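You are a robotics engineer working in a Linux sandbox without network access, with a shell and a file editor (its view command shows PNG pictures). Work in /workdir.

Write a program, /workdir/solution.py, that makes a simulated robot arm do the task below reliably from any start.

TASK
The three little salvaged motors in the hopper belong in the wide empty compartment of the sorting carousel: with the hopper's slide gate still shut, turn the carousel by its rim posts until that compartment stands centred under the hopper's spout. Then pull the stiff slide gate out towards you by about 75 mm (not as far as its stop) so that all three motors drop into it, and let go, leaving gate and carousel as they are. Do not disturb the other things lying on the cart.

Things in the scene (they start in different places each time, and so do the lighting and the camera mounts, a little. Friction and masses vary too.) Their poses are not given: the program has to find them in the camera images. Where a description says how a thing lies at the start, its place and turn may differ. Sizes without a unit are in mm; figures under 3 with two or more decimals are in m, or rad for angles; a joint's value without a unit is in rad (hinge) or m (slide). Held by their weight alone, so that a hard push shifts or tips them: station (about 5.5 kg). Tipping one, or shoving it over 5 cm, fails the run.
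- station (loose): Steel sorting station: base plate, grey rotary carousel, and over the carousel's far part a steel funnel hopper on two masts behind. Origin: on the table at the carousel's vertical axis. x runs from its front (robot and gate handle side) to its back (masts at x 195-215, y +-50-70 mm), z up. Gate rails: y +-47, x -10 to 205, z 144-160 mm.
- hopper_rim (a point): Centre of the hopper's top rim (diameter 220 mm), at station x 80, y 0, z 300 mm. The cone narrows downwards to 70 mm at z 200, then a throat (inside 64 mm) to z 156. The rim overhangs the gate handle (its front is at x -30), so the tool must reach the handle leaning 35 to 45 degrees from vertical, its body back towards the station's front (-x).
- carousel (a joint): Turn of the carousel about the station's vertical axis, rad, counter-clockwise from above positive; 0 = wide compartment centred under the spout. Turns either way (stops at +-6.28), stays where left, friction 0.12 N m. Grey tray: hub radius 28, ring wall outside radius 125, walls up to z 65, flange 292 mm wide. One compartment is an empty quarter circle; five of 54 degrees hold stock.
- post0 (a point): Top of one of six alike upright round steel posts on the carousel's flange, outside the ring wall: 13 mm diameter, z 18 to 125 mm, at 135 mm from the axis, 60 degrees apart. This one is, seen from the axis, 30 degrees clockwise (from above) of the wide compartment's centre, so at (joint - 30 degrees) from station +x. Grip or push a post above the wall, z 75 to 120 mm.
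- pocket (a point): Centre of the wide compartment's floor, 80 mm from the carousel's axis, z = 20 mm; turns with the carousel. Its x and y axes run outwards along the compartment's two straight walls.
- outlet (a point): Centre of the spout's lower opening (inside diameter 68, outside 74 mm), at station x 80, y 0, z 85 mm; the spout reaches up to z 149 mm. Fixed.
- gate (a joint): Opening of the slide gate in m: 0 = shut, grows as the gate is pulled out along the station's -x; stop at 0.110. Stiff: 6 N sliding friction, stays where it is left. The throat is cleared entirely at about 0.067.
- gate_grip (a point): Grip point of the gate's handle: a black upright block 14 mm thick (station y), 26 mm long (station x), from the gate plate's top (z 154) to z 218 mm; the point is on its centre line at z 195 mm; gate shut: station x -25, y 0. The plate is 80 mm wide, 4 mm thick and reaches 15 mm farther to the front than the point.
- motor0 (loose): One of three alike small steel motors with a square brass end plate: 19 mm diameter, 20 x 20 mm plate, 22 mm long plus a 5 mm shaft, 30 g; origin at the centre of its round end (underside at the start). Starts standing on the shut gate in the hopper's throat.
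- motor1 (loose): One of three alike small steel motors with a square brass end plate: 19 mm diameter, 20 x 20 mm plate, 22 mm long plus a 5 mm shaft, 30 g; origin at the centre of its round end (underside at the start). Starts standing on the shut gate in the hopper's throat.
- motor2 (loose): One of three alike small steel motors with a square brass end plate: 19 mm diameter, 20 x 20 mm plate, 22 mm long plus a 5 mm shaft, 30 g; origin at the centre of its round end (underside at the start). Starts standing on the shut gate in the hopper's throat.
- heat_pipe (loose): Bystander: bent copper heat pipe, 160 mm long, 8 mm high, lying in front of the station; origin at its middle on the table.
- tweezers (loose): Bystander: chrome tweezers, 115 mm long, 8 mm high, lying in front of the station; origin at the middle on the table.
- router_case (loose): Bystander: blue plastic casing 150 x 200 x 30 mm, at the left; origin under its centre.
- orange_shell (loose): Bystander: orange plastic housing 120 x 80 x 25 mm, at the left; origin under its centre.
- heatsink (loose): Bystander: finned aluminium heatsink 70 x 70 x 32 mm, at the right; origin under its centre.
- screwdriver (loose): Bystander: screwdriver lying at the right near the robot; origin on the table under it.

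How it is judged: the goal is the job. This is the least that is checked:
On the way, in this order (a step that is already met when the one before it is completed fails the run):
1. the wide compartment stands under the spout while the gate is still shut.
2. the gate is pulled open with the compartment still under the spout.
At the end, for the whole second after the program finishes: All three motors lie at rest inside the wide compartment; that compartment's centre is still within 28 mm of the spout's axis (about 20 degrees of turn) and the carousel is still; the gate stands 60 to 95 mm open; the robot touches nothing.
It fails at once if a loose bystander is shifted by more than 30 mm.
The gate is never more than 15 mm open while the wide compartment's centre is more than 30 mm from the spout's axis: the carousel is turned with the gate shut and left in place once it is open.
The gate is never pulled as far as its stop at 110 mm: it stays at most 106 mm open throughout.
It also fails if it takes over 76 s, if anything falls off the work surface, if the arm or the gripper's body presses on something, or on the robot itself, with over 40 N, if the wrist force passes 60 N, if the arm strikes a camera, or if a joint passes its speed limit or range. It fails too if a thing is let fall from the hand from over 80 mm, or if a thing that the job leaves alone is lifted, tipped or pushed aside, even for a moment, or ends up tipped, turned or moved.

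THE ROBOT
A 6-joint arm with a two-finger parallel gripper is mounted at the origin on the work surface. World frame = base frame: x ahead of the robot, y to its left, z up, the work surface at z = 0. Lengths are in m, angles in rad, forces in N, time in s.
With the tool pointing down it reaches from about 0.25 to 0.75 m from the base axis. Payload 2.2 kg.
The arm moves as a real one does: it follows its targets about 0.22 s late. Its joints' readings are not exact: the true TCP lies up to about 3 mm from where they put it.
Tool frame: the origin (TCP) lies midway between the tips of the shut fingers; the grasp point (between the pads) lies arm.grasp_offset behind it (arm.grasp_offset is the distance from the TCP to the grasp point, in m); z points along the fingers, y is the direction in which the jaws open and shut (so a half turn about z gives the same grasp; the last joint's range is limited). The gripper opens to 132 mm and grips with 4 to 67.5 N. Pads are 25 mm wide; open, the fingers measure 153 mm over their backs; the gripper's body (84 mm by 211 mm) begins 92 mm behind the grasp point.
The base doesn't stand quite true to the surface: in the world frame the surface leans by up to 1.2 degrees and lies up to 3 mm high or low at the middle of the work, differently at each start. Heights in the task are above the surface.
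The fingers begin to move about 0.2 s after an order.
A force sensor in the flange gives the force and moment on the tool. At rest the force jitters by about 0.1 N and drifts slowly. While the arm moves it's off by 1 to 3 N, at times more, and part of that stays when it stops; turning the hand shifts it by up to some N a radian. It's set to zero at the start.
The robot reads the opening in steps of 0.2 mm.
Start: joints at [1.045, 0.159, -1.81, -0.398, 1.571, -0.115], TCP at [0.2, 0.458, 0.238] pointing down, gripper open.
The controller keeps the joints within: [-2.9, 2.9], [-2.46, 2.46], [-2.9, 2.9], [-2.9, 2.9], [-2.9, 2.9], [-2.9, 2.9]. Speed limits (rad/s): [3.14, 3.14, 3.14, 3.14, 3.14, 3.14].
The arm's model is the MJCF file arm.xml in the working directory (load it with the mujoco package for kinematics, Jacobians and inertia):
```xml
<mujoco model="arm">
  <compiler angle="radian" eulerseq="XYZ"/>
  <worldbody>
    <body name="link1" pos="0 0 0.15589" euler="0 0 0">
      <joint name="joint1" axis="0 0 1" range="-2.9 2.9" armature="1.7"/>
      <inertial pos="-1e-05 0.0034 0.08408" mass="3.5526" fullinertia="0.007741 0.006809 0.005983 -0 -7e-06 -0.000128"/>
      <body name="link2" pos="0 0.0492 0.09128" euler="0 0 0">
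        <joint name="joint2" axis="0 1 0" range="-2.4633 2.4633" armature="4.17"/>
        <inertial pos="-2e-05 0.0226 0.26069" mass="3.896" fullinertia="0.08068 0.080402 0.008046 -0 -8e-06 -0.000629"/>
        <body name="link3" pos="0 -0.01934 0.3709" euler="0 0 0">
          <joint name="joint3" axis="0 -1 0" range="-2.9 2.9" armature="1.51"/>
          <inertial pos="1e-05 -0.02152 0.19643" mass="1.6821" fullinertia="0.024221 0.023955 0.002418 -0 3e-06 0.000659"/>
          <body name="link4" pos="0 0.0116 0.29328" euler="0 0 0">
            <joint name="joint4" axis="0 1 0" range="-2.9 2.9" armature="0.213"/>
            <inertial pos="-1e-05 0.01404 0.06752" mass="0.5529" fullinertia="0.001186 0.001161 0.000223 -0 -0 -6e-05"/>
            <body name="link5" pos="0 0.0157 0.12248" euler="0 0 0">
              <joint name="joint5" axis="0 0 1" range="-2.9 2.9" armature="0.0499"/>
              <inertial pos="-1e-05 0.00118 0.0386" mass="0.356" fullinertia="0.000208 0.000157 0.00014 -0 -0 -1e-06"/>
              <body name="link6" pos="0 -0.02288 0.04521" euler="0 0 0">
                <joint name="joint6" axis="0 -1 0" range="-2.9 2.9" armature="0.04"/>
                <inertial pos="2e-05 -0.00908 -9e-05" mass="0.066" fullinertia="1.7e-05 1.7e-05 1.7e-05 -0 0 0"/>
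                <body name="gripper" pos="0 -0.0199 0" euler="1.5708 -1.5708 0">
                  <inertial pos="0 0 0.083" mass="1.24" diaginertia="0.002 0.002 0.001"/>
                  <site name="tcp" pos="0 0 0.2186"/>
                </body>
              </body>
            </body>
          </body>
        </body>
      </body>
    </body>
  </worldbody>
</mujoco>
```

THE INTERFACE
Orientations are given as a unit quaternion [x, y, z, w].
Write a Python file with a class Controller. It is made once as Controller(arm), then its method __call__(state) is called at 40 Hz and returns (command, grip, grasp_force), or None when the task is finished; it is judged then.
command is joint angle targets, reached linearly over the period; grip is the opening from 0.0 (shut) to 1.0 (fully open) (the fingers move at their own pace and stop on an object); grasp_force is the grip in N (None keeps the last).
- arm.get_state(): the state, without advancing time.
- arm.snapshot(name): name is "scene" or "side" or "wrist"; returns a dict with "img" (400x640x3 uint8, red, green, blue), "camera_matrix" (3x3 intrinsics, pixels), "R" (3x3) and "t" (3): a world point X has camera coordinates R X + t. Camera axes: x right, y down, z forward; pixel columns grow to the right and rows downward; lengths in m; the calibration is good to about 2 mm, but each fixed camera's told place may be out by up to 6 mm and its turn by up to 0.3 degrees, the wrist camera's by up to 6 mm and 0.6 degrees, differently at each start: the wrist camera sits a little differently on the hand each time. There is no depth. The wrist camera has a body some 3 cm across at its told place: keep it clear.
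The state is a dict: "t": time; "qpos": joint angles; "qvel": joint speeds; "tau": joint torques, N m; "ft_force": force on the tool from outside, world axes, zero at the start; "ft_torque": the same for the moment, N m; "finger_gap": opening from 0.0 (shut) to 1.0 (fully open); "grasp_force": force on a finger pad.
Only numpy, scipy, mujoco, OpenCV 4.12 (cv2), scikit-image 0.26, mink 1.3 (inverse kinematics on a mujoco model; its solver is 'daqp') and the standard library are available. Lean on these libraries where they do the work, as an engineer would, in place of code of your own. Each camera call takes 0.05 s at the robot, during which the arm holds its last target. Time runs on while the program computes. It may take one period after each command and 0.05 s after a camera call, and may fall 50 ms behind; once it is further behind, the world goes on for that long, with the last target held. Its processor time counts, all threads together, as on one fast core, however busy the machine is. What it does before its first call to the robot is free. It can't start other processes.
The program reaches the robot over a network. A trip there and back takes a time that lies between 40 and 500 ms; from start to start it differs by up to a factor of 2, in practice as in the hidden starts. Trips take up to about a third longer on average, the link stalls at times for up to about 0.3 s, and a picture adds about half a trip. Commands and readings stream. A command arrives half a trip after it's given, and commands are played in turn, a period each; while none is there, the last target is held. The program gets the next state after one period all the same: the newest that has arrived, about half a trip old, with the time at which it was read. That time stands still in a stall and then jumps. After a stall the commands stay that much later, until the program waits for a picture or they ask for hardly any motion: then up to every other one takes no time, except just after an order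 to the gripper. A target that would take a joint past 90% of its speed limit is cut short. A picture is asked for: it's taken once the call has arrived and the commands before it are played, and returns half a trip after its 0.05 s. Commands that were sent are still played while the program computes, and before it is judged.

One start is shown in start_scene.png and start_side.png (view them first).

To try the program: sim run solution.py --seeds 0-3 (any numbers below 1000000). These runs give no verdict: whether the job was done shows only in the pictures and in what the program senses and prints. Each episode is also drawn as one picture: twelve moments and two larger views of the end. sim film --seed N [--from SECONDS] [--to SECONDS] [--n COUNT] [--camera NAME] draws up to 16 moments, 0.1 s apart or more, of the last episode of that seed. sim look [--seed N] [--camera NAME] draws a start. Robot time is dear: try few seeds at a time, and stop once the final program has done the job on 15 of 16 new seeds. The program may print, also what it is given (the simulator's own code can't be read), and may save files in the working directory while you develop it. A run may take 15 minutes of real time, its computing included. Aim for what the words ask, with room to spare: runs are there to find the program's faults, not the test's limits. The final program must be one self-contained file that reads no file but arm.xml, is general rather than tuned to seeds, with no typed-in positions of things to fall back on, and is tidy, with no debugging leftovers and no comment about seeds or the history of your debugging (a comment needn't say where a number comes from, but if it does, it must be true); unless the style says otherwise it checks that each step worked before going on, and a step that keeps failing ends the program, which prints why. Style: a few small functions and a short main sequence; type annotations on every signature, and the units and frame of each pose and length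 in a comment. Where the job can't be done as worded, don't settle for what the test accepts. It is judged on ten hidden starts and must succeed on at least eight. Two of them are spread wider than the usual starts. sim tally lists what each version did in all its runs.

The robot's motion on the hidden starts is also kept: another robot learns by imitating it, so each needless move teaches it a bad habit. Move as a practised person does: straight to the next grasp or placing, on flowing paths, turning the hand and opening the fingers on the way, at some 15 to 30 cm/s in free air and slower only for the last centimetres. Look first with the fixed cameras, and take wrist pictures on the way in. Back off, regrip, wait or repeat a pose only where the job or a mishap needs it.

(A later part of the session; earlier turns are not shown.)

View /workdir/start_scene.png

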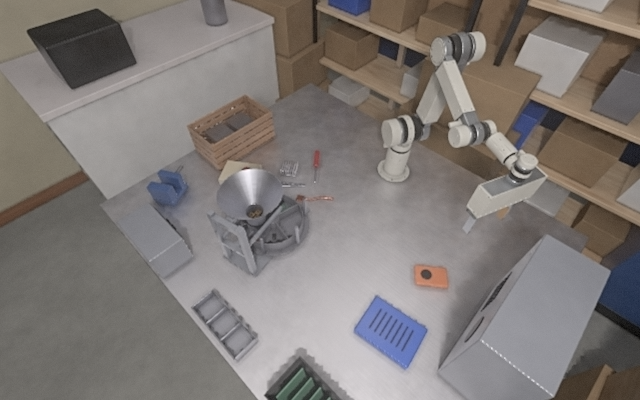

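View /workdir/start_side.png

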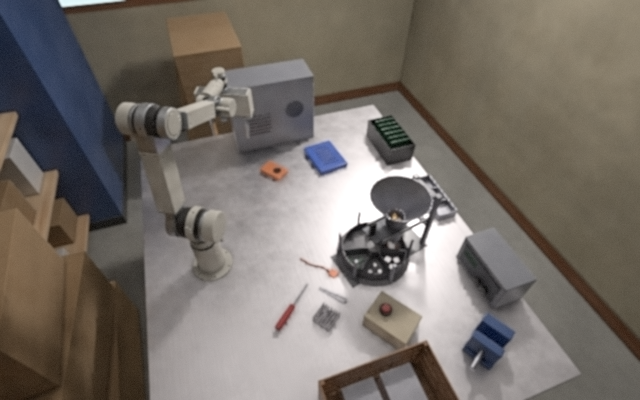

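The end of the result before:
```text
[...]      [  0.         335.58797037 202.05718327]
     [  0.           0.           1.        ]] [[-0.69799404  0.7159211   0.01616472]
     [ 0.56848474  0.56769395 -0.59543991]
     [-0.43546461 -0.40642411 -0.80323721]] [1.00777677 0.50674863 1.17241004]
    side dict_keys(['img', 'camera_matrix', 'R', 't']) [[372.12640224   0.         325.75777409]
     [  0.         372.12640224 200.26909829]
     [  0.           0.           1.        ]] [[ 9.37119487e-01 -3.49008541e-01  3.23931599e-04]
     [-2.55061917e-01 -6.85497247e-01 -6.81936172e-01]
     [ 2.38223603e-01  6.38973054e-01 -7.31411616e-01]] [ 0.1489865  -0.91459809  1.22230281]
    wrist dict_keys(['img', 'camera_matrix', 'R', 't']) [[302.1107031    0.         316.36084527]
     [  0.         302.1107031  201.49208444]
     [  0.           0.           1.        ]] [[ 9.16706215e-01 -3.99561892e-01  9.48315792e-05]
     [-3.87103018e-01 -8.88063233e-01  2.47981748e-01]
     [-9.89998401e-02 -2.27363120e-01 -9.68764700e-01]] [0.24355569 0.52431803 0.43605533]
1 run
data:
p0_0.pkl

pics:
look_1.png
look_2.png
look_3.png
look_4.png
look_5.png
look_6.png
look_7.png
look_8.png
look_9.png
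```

```bash
cd /workdir; cat > t.py <<'E'
import pickle,mujoco,numpy as np,cv2
np.set_printoptions(precision=4,suppress=True)
d=pickle.load(open('data/p0_0.pkl','rb'))
m=mujoco.MjModel.from_xml_path('arm.xml');D=mujoco.MjData(m)
D.qpos[:]=d['st']['qpos'];mujoco.mj_forward(m,D)
R=D.site_xmat[0].reshape(3,3);p=D.site_xpos[0];print(R,p)
c=d['wrist'];print(R.T@c['R'].T,R.T@(-c['R'].T@c['t']-p))
def tri(a,b):
    P=[d[n]['camera_matrix']@np.c_[d[n]['R'],d[n]['t']] for n in('scene','side')]
    X=cv2.triangulatePoints(*P,np.array(a,float),np.array(b,float));return (X[:3]/X[3]).ravel()
print(tri((291,203),(358,170)))
def plane(n,uv,z):
    c=d[n];o=-c['R'].T@c['t'];v=c['R'].T@np.linalg.inv(c['camera_matrix'])@np.r_[uv,1];return o+v*(z-o[2])/v[2]
print(plane('scene',(291,203),.3),plane('scene',(333,248+0),.0),plane('scene',(334,250),.3))
print(plane('side',(340,138),.3),plane('side',(369,177),.3),plane('side',(402,200),.3))
print(plane('side',(331,212),.06),plane('side',(324,197),.06),plane('side',(342,222),.06),plane('side',(375,245),.06))
E
python t.py
```

```text
[[ 0.3993  0.9168 -0.0011]
 [ 0.9168 -0.3993 -0.0019]
 [-0.0022 -0.0003 -1.    ]] [0.1994 0.458  0.2376]
[[-0.0003 -0.9693 -0.2459]
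 [ 1.     -0.0003  0.0003]
 [-0.0004 -0.2459  0.9693]] [ 0.078   0.0139 -0.1986]
[ 0.611  -0.0049  0.299 ]
[ 0.6078 -0.0024  0.3   ] [0.5028 0.1024 0.    ] [0.6348 0.2125 0.3   ]
[0.6223 0.1915 0.3   ] [ 0.6352 -0.0558  0.3   ] [ 0.6921 -0.1979  0.3   ]
[0.5247 0.0309 0.06  ] [0.5272 0.1215 0.06  ] [ 0.5472 -0.0349  0.06  ] [ 0.6228 -0.1852  0.06  ]
```

```bash
cd /workdir; cat > probe1.py <<'E'
import pickle, time, os, numpy as np, mujoco, mink, cv2
from scipy.spatial.transform import Rotation as Rot
M=mujoco.MjModel.from_xml_path('arm.xml')
cfg=mink.Configuration(M); task=mink.FrameTask('tcp','site',1.0,0.5)
def ik(p,R,q):
    cfg.update(q); task.set_target(mink.SE3.from_rotation_and_translation(mink.SO3.from_matrix(R),p))
    for _ in range(100):
        cfg.integrate_inplace(0.3*mink.solve_ik(cfg,[task],1.0,'daqp',1e-4),1.0)
    return cfg.q.copy()
def tool(yaw,lean): return Rot.from_euler('ZY',[yaw,-lean]).as_matrix()@np.diag([1.,-1,-1])
def rim(cs):
    X,Y=np.meshgrid(np.arange(.45,.8,.005),np.arange(-.35,.35,.005)); C=np.c_[X.ravel(),Y.ravel(),0*X.ravel()+.3]
    a=np.linspace(0,2*np.pi,48,endpoint=False); S=0
    for c in cs:
        g=cv2.GaussianBlur(np.log(c['img'].astype(np.float32).mean(2)+10),(0,0),1.2)
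        gx,gy=cv2.Sobel(g,-1,1,0)/8,cv2.Sobel(g,-1,0,1)/8
        P=C[:,None]+.11*np.c_[np.cos(a),np.sin(a),0*a]
        u=(P@c['R'].T+c['t'])@c['camera_matrix'].T; u=(u[...,:2]/u[...,2:]).astype(np.float32)
        t=np.roll(u,1,1)-np.roll(u,-1,1); t/=np.linalg.norm(t,axis=2,keepdims=True)
        x,y=[cv2.remap(i,u,None,1) for i in (gx,gy)]
        S=S+((abs(x*t[...,1]-y*t[...,0])-abs(x*t[...,0]+y*t[...,1]))/(np.hypot(x,y)+.01)).mean(1)
    return C[S.argmax()],S.max()
class Controller:
    def __init__(s, arm):
        s.arm=arm; s.g=s.run()
    def __call__(s, st):
        s.st=st; return next(s.g,None)
    def run(s):
        out=[]
        def snap(n):
            c=dict(s.arm.snapshot(n)); c['name']=n; c['q']=s.arm.get_state()['qpos']; out.append(c); return c
        h,sc=rim([snap('scene'),snap('side')]); print(h,sc); snap('wrist')
        q=np.array(s.st['qpos']); b=np.arctan2(h[1],h[0])
        for az,r,z,lean in [(-.8,.24,.24,.45),(0,.22,.26,.5),(.8,.24,.24,.45)]:
            y=b+az; p=np.r_[h[:2]-r*np.array([np.cos(y),np.sin(y)]),z]
            q1=ik(p,tool(y,lean),q); print(q1.round(2))
            for u in np.linspace(0,1,60):
                yield q+(q1-q)*(3*u*u-2*u**3),1.0,None
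            q=q1
            for _ in range(16): yield q,1.0,None
            snap('wrist')
            if az==0: snap('scene'); snap('side')
        pickle.dump(out,open(f'/workdir/data/p1_{h[0]:.3f}_{h[1]:.3f}.pkl','wb'))
E
python - <<'E'
import probe1,pickle
d=pickle.load(open('data/p0_0.pkl','rb'));print(probe1.rim([d['scene'],d['side']]))
E
sim run probe1.py --seeds 0-3; ls data pics
```

```text
(array([ 0.605, -0.005,  0.3  ]), np.float32(1.0254849))
seed 0: ran (8.42 s, 0.13 s of it while the program computed)
  peaks (forces smoothed over 0.04 s; joint_speed as a share of its limit): {'wrist_N': 0.86, 'joint_speed': 0.45}
  printed:
    [ 0.605 -0.005  0.3  ] 1.0254849
    [ 0.48  0.07 -2.09 -0.73  1.14  1.26]
    [-0.23 -0.33 -2.59 -1.18  1.68 -0.2 ]
    [-0.75  0.03 -2.05 -0.53  2.02 -1.54]
seed 1: ran (8.38 s, 0.15 s of it while the program computed)
  peaks (forces smoothed over 0.04 s; joint_speed as a share of its limit): {'wrist_N': 0.8, 'joint_speed': 0.42}
  printed:
    [0.635 0.205 0.3  ] 1.030743
    [ 0.74  0.21 -1.94 -0.74  1.15  1.19]
    [ 0.13 -0.11 -2.46 -1.27  1.66 -0.16]
    [-0.35  0.18 -1.91 -0.57  2.02 -1.45]
seed 2: ran (8.71 s, 0.13 s of it while the program computed)
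  peaks (forces smoothed over 0.04 s; joint_speed as a share of its limit): {'wrist_N': 1.05, 'joint_speed': 0.42}
  printed:
    [ 0.645 -0.055  0.3  ] 1.0579056
    [ 0.36  0.17 -1.99 -0.74  1.15  1.21]
    [-0.28 -0.17 -2.5  -1.25  1.66 -0.17]
    [-0.77  0.13 -1.96 -0.56  2.02 -1.48]
seed 3: ran (8.62 s, 0.12 s of it while the program computed)
  peaks (forces smoothed over 0.04 s; joint_speed as a share of its limit): {'wrist_N': 1.06, 'joint_speed': 0.42}
  printed:
    [ 0.65 -0.07  0.3 ] 0.926316
    [ 0.33  0.18 -1.98 -0.75  1.15  1.2 ]
    [-0.29 -0.15 -2.49 -1.26  1.66 -0.16]
    [-0.78  0.15 -1.94 -0.57  2.02 -1.47]
seed 0 drawn, picture: /workdir/pics/film_5_0.png
seed 1 drawn, picture: /workdir/pics/film_5_1.png
seed 2 drawn, picture: /workdir/pics/film_5_2.png
seed 3 drawn, picture: /workdir/pics/film_5_3.png
4 run
data:
p0_0.pkl
p1_0.605_-0.005.pkl
p1_0.635_0.205.pkl
p1_0.645_-0.055.pkl
p1_0.650_-0.070.pkl

pics:
film_5_0.png
film_5_1.png
film_5_2.png
film_5_3.png
look_1.png
look_2.png
look_3.png
look_4.png
look_5.png
look_6.png
look_7.png
look_8.png
look_9.png
```

```bash
cd /workdir; python -c "
import cv2,numpy as np,glob,pickle
D=[pickle.load(open(f,'rb')) for f in sorted(glob.glob('data/p1*'))]
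cv2.imwrite('m.png',np.vstack([np.hstack([d[i]['img'][...,::-1] for i in (3,4,7)]) for d in D]))
cv2.imwrite('z.png',cv2.resize(D[1][4]['img'][...,::-1],None,fx=3,fy=3,interpolation=cv2.INTER_CUBIC))
"
```

View /workdir/m.png

View /workdir/z.png

View /workdir/pics/film_5_0.png

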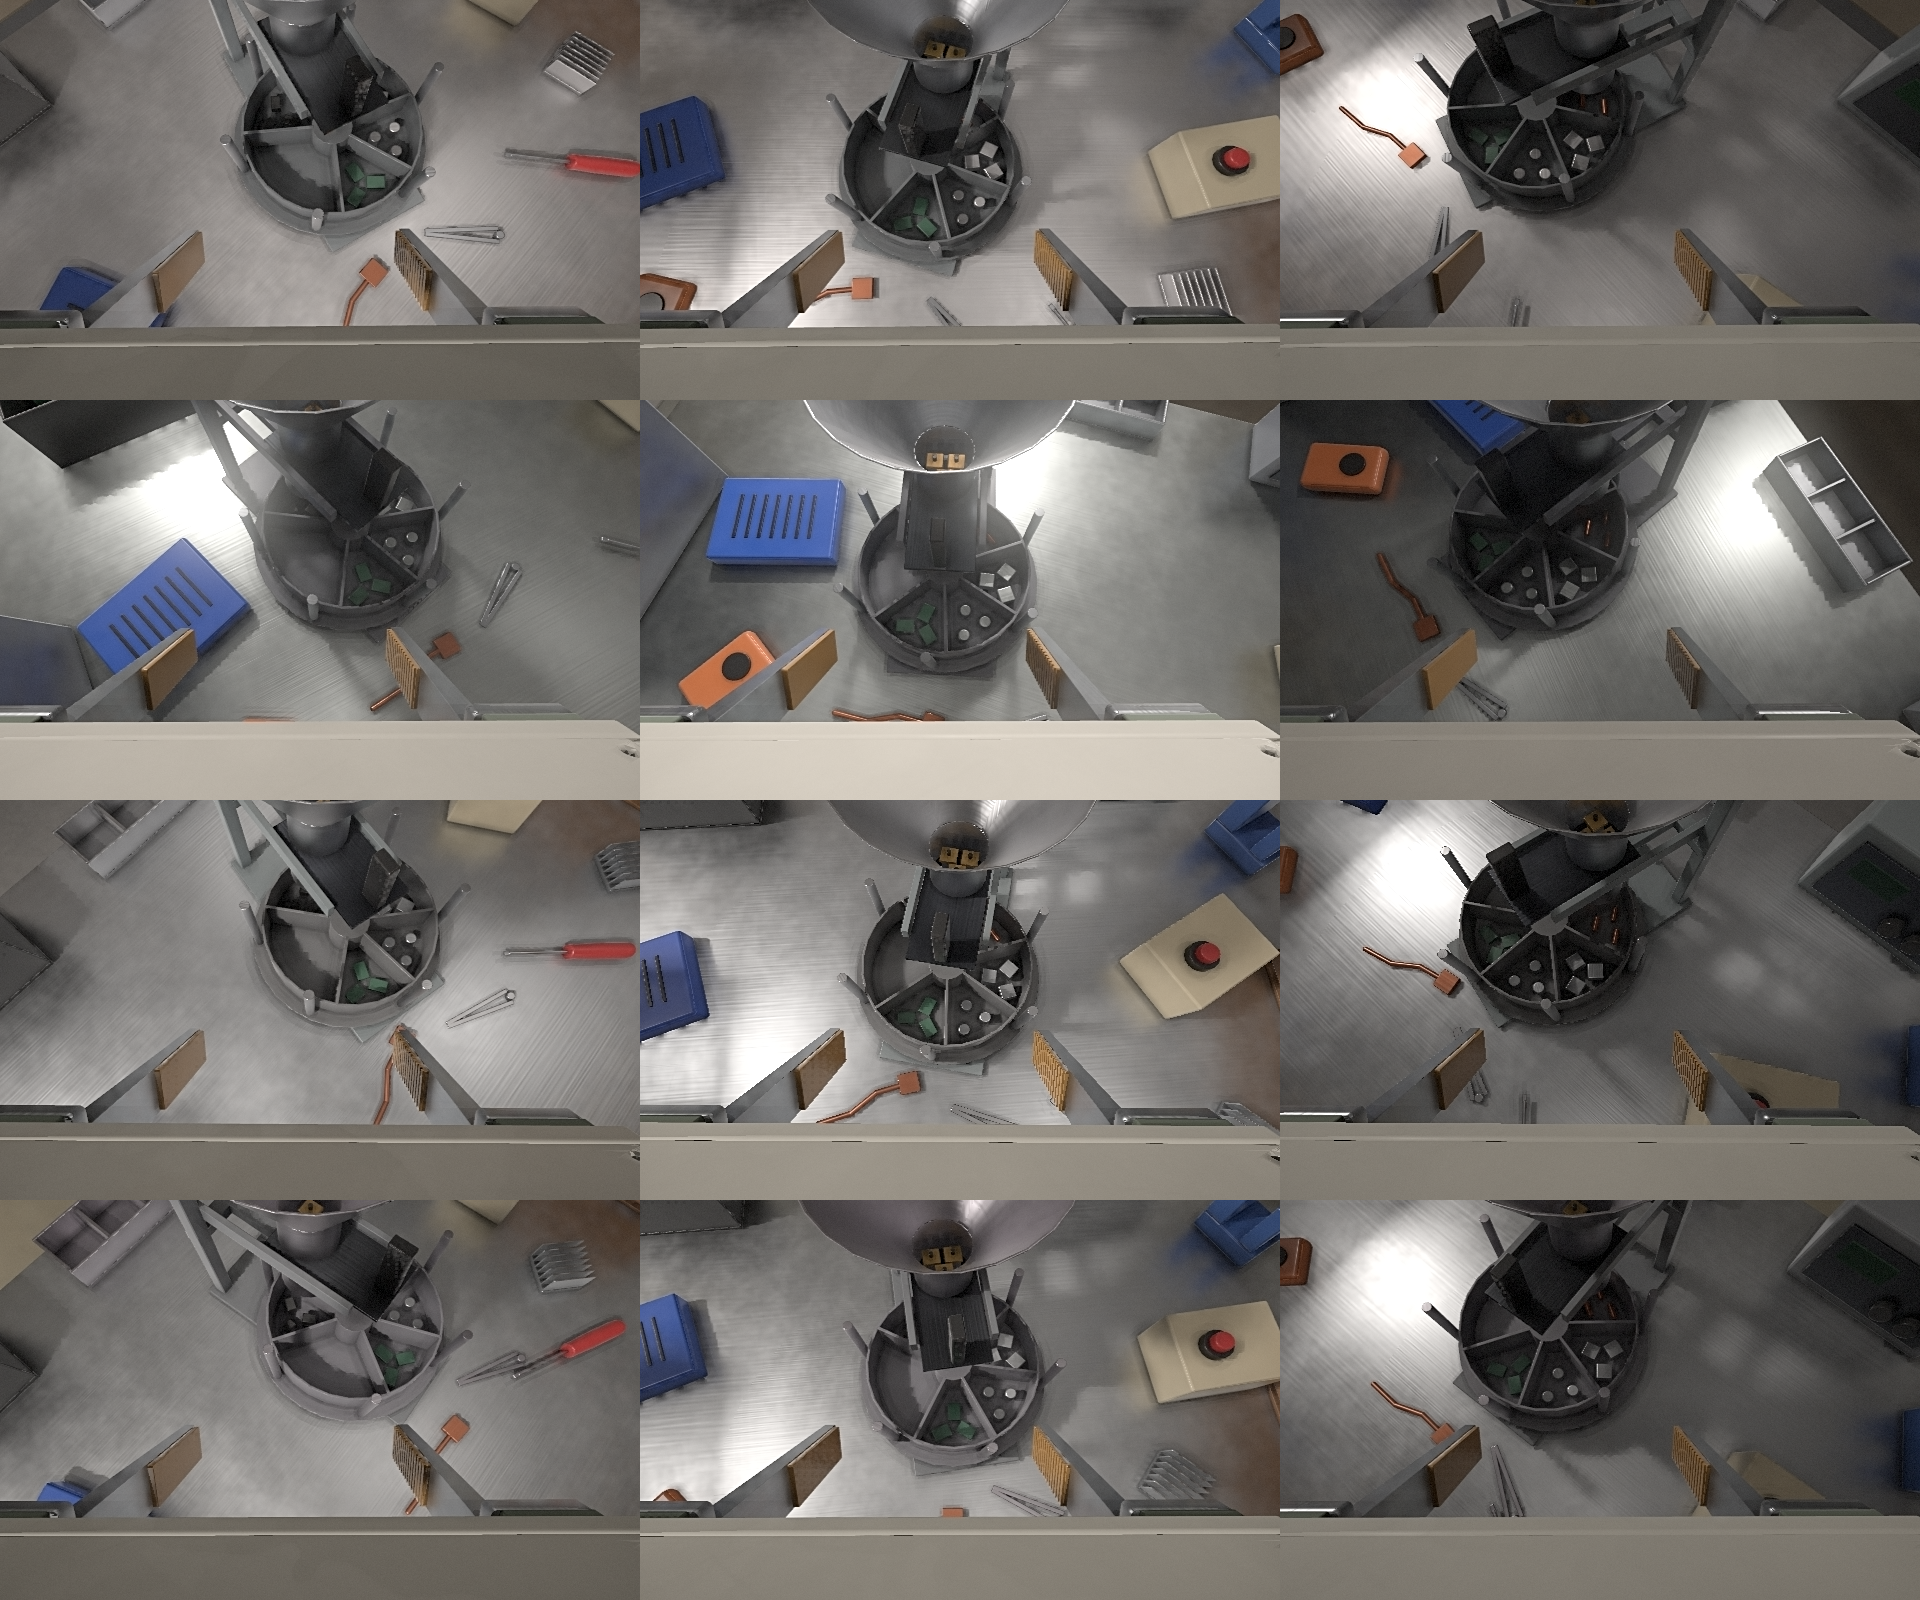

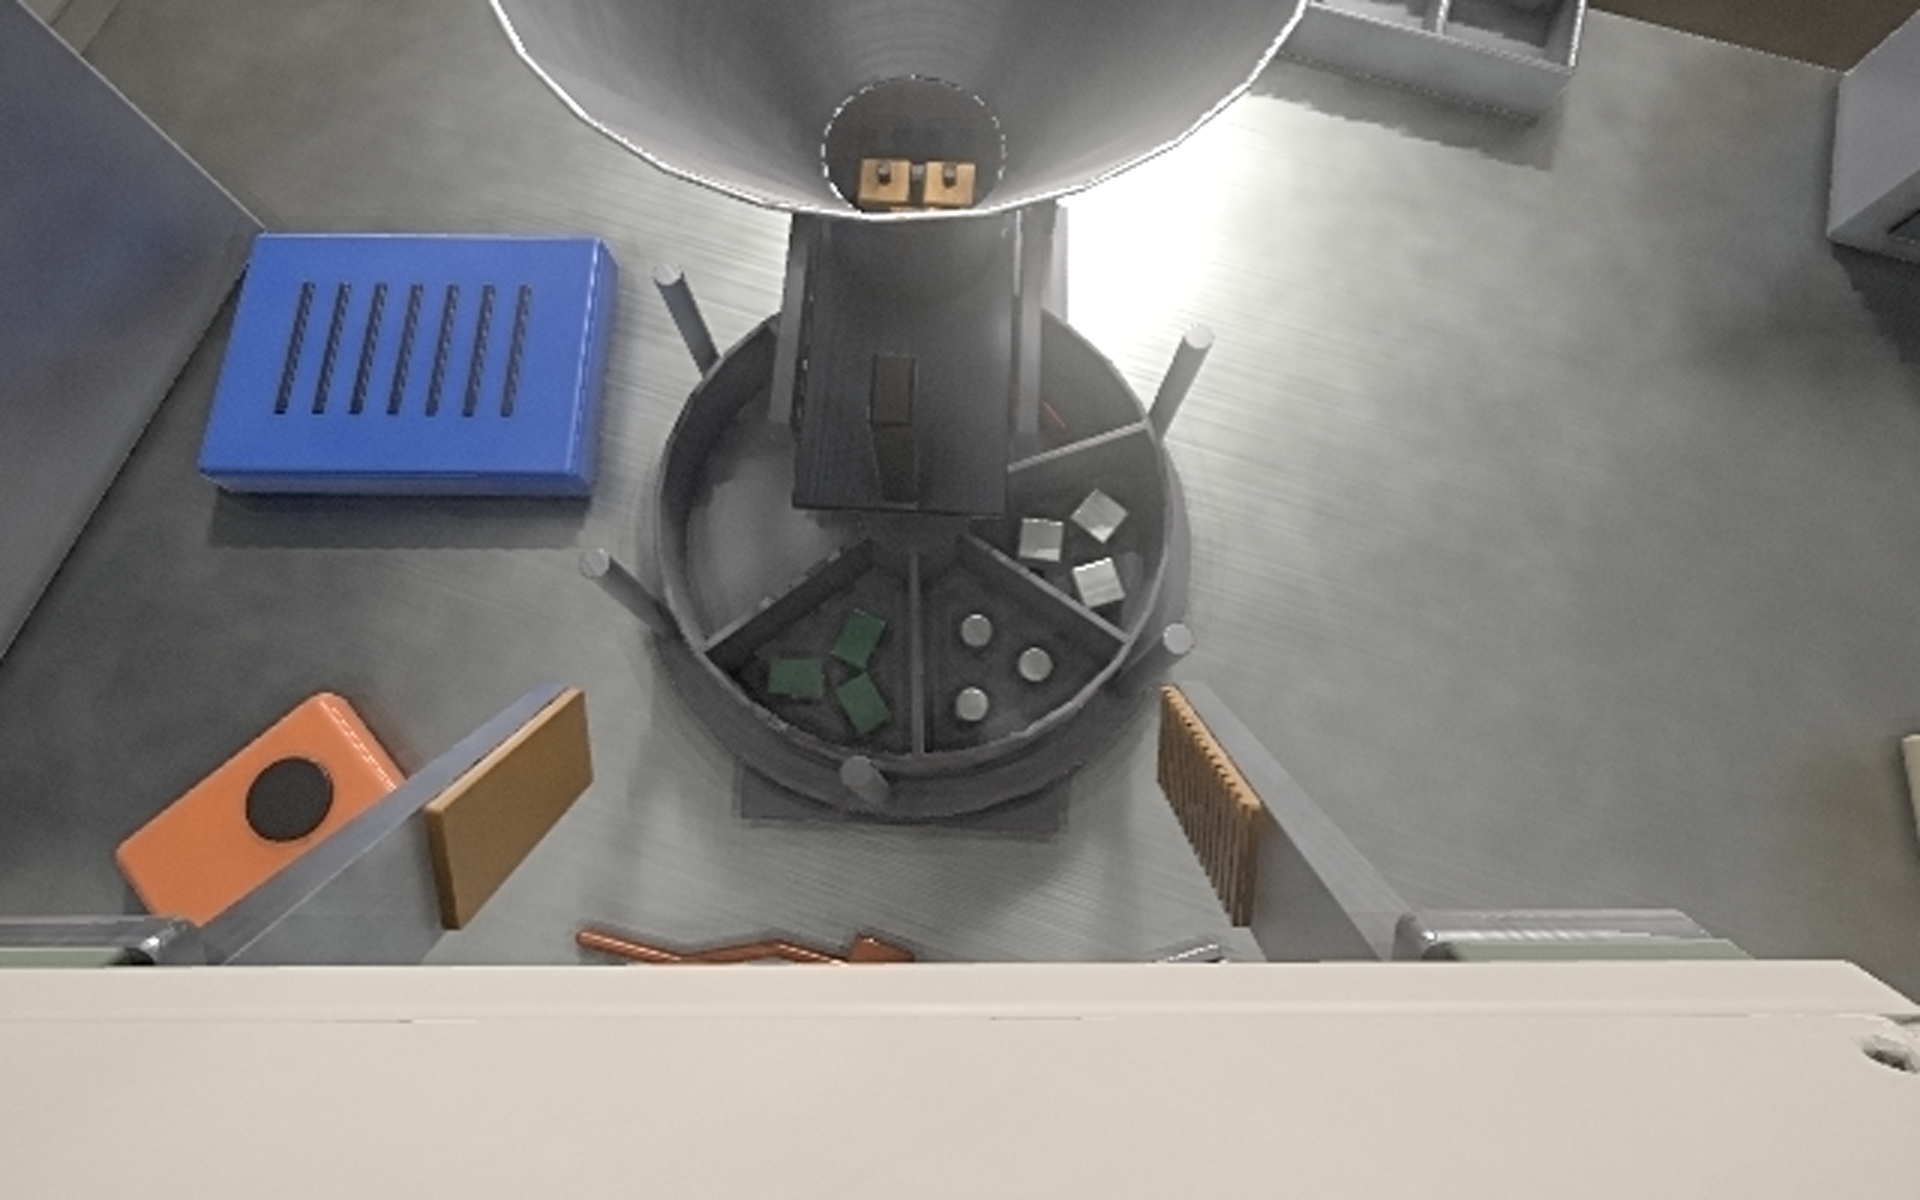

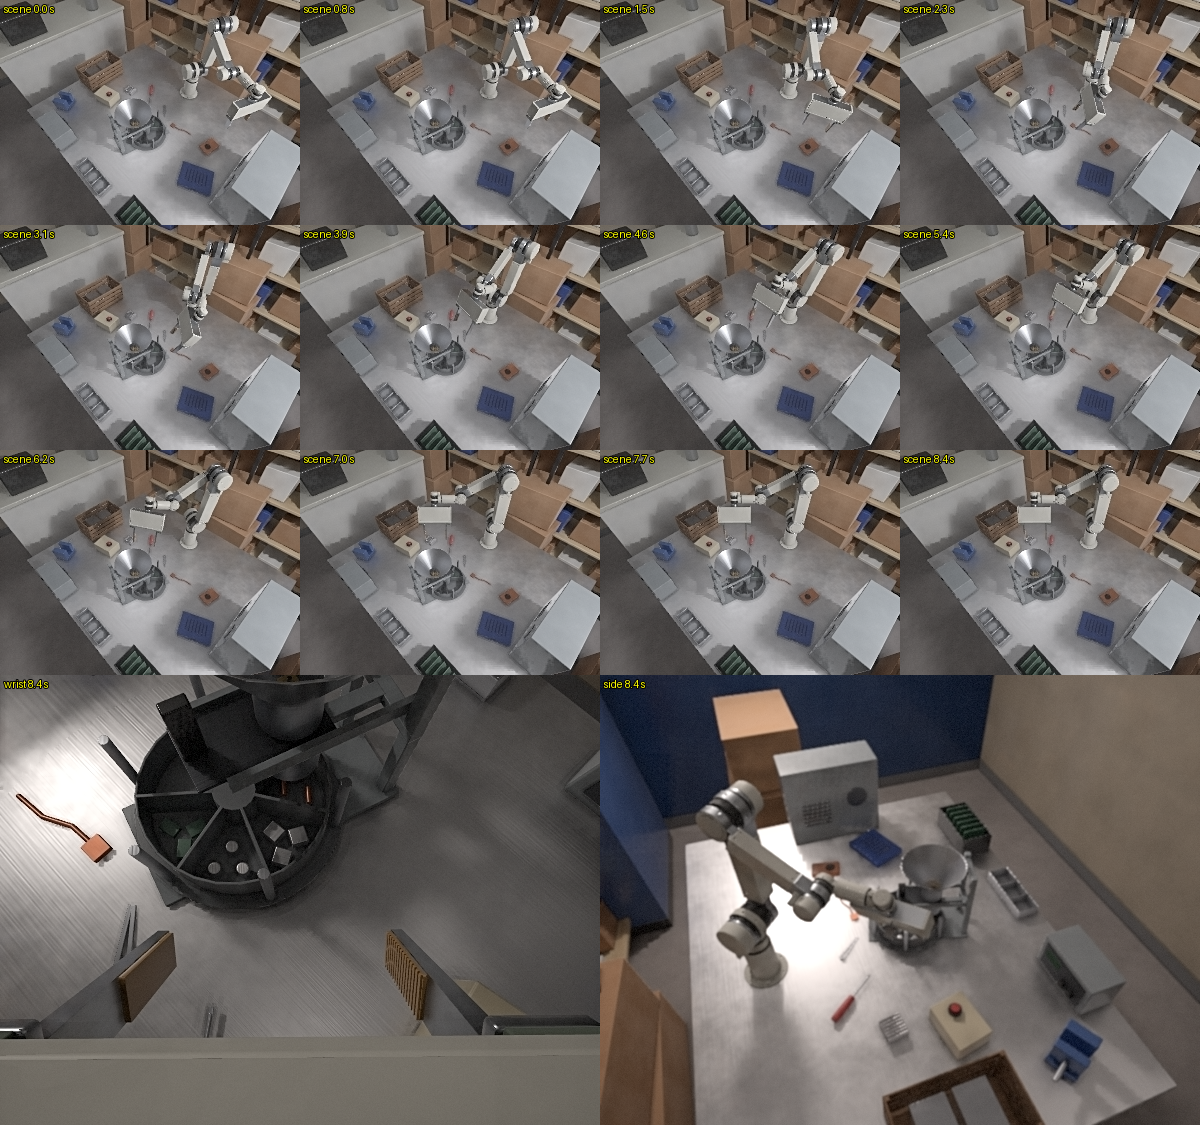

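```bash
cd /workdir; cat > t.py <<'E'
import pickle,mujoco,numpy as np,cv2,glob
from scipy.spatial.transform import Rotation as Rot
np.set_printoptions(precision=4,suppress=True)
m=mujoco.MjModel.from_xml_path('arm.xml');D=mujoco.MjData(m)
ims=[]
for f in sorted(glob.glob('data/p1*')):
  d=pickle.load(open(f,'rb'))
  for c in d:
    if c['name']!='wrist':continue
    D.qpos[:]=c['q'];mujoco.mj_forward(m,D)
    R=D.site_xmat[0].reshape(3,3);p=D.site_xpos[0]
    print(Rot.from_matrix(R.T@c['R'].T).as_euler('ZXY',degrees=True),R.T@(-c['R'].T@c['t']-p),c['camera_matrix'][[0,0,1],[0,2,2]])
  c=d[2];D.qpos[:]=c['q'];mujoco.mj_forward(m,D);R=D.site_xmat[0].reshape(3,3);p=D.site_xpos[0]
  im=cv2.resize(c['img'][210:350,40:560,::-1],None,fx=3.6,fy=3.6,interpolation=cv2.INTER_CUBIC)
  for s in(-1,1):
    P=np.array([[.0125,s*.066,0],[-.0125,s*.066,0],[-.0125,s*.066,-.05],[.0125,s*.066,-.05]])@R.T+p
    u=(P@c['R'].T+c['t'])@c['camera_matrix'].T;u=(u[:,:2]/u[:,2:]-[40,210]+.5)*3.6
    cv2.polylines(im,[u.astype(int)],True,(0,255,0))
  ims.append(im)
cv2.imwrite('z.png',np.vstack(ims))
print(mujoco.__version__, mujoco.mj_multiRay.__doc__)
E
python t.py
```

View /workdir/z.png

```text
[ 90.019  -14.2336   0.0208] [ 0.078   0.0139 -0.1986] [302.1107 316.3608 201.4921]
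[ 89.8017 -14.2922   0.0209] [ 0.0776  0.0132 -0.1986] [302.1107 316.3608 201.4921]
[ 90.1287 -14.2649   0.0559] [ 0.0782  0.0139 -0.1986] [302.1107 316.3608 201.4921]
[ 90.0997 -14.2687   0.0909] [ 0.0783  0.0134 -0.1987] [302.1107 316.3608 201.4921]
[ 90.0187 -14.2337   0.0207] [ 0.078   0.0139 -0.1986] [302.1107 316.3608 201.4921]
[ 89.8533 -14.2575  -0.0611] [ 0.0779  0.0137 -0.1994] [302.1107 316.3608 201.4921]
[ 90.1204 -14.3176   0.0449] [ 0.0782  0.0139 -0.1981] [302.1107 316.3608 201.4921]
[ 90.0887 -14.2582   0.0881] [ 0.0783  0.0135 -0.1988] [302.1107 316.3608 201.4921]
[ 90.0189 -14.2343   0.021 ] [ 0.078   0.0139 -0.1986] [302.1107 316.3608 201.4921]
[ 89.7962 -14.2492  -0.1328] [ 0.0779  0.0135 -0.1999] [302.1107 316.3608 201.4921]
[ 90.188  -14.3796   0.0597] [ 0.0783  0.014  -0.1977] [302.1107 316.3608 201.4921]
[ 90.0999 -14.2649   0.0948] [ 0.0783  0.0134 -0.1988] [302.1107 316.3608 201.4921]
[ 90.019  -14.234    0.0209] [ 0.078   0.0139 -0.1986] [302.1107 316.3608 201.4921]
[ 89.8069 -14.2592  -0.0877] [ 0.0777  0.0136 -0.1996] [302.1107 316.3608 201.4921]
[ 90.1601 -14.3539   0.0525] [ 0.0782  0.0139 -0.1978] [302.1107 316.3608 201.4921]
[ 90.0985 -14.2634   0.0975] [ 0.0783  0.0134 -0.1988] [302.1107 316.3608 201.4921]
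3.10.0 mj_multiRay(m: mujoco._structs.MjModel, d: mujoco._structs.MjData, pnt: typing.Annotated[numpy.typing.NDArray[numpy.float64], "[3, 1]"], vec: typing.Annotated[numpy.typing.NDArray[numpy.float64], "[m, 1]"], geomgroup: typing.Annotated[numpy.typing.NDArray[numpy.uint8], "[6, 1]"] | None, flg_static: bool, bodyexclude: typing.SupportsInt | typing.SupportsIndex, geomid: typing.Annotated[numpy.typing.NDArray[numpy.int32], "[m, 1]", "flags.writeable"], dist: typing.Annotated[numpy.typing.NDArray[numpy.float64], "[m, 1]", "flags.writeable"], normal: typing.Annotated[numpy.typing.NDArray[numpy.float64], "[m, 1]", "flags.writeable"] | None, nray: typing.SupportsInt | typing.SupportsIndex, cutoff: typing.SupportsFloat | typing.SupportsIndex) -> None

Intersect multiple rays emanating from a single point, compute normals if given. Similar semantics to mj_ray, but vec, normal and dist are arrays. Geoms further than cutoff are ignored.
```

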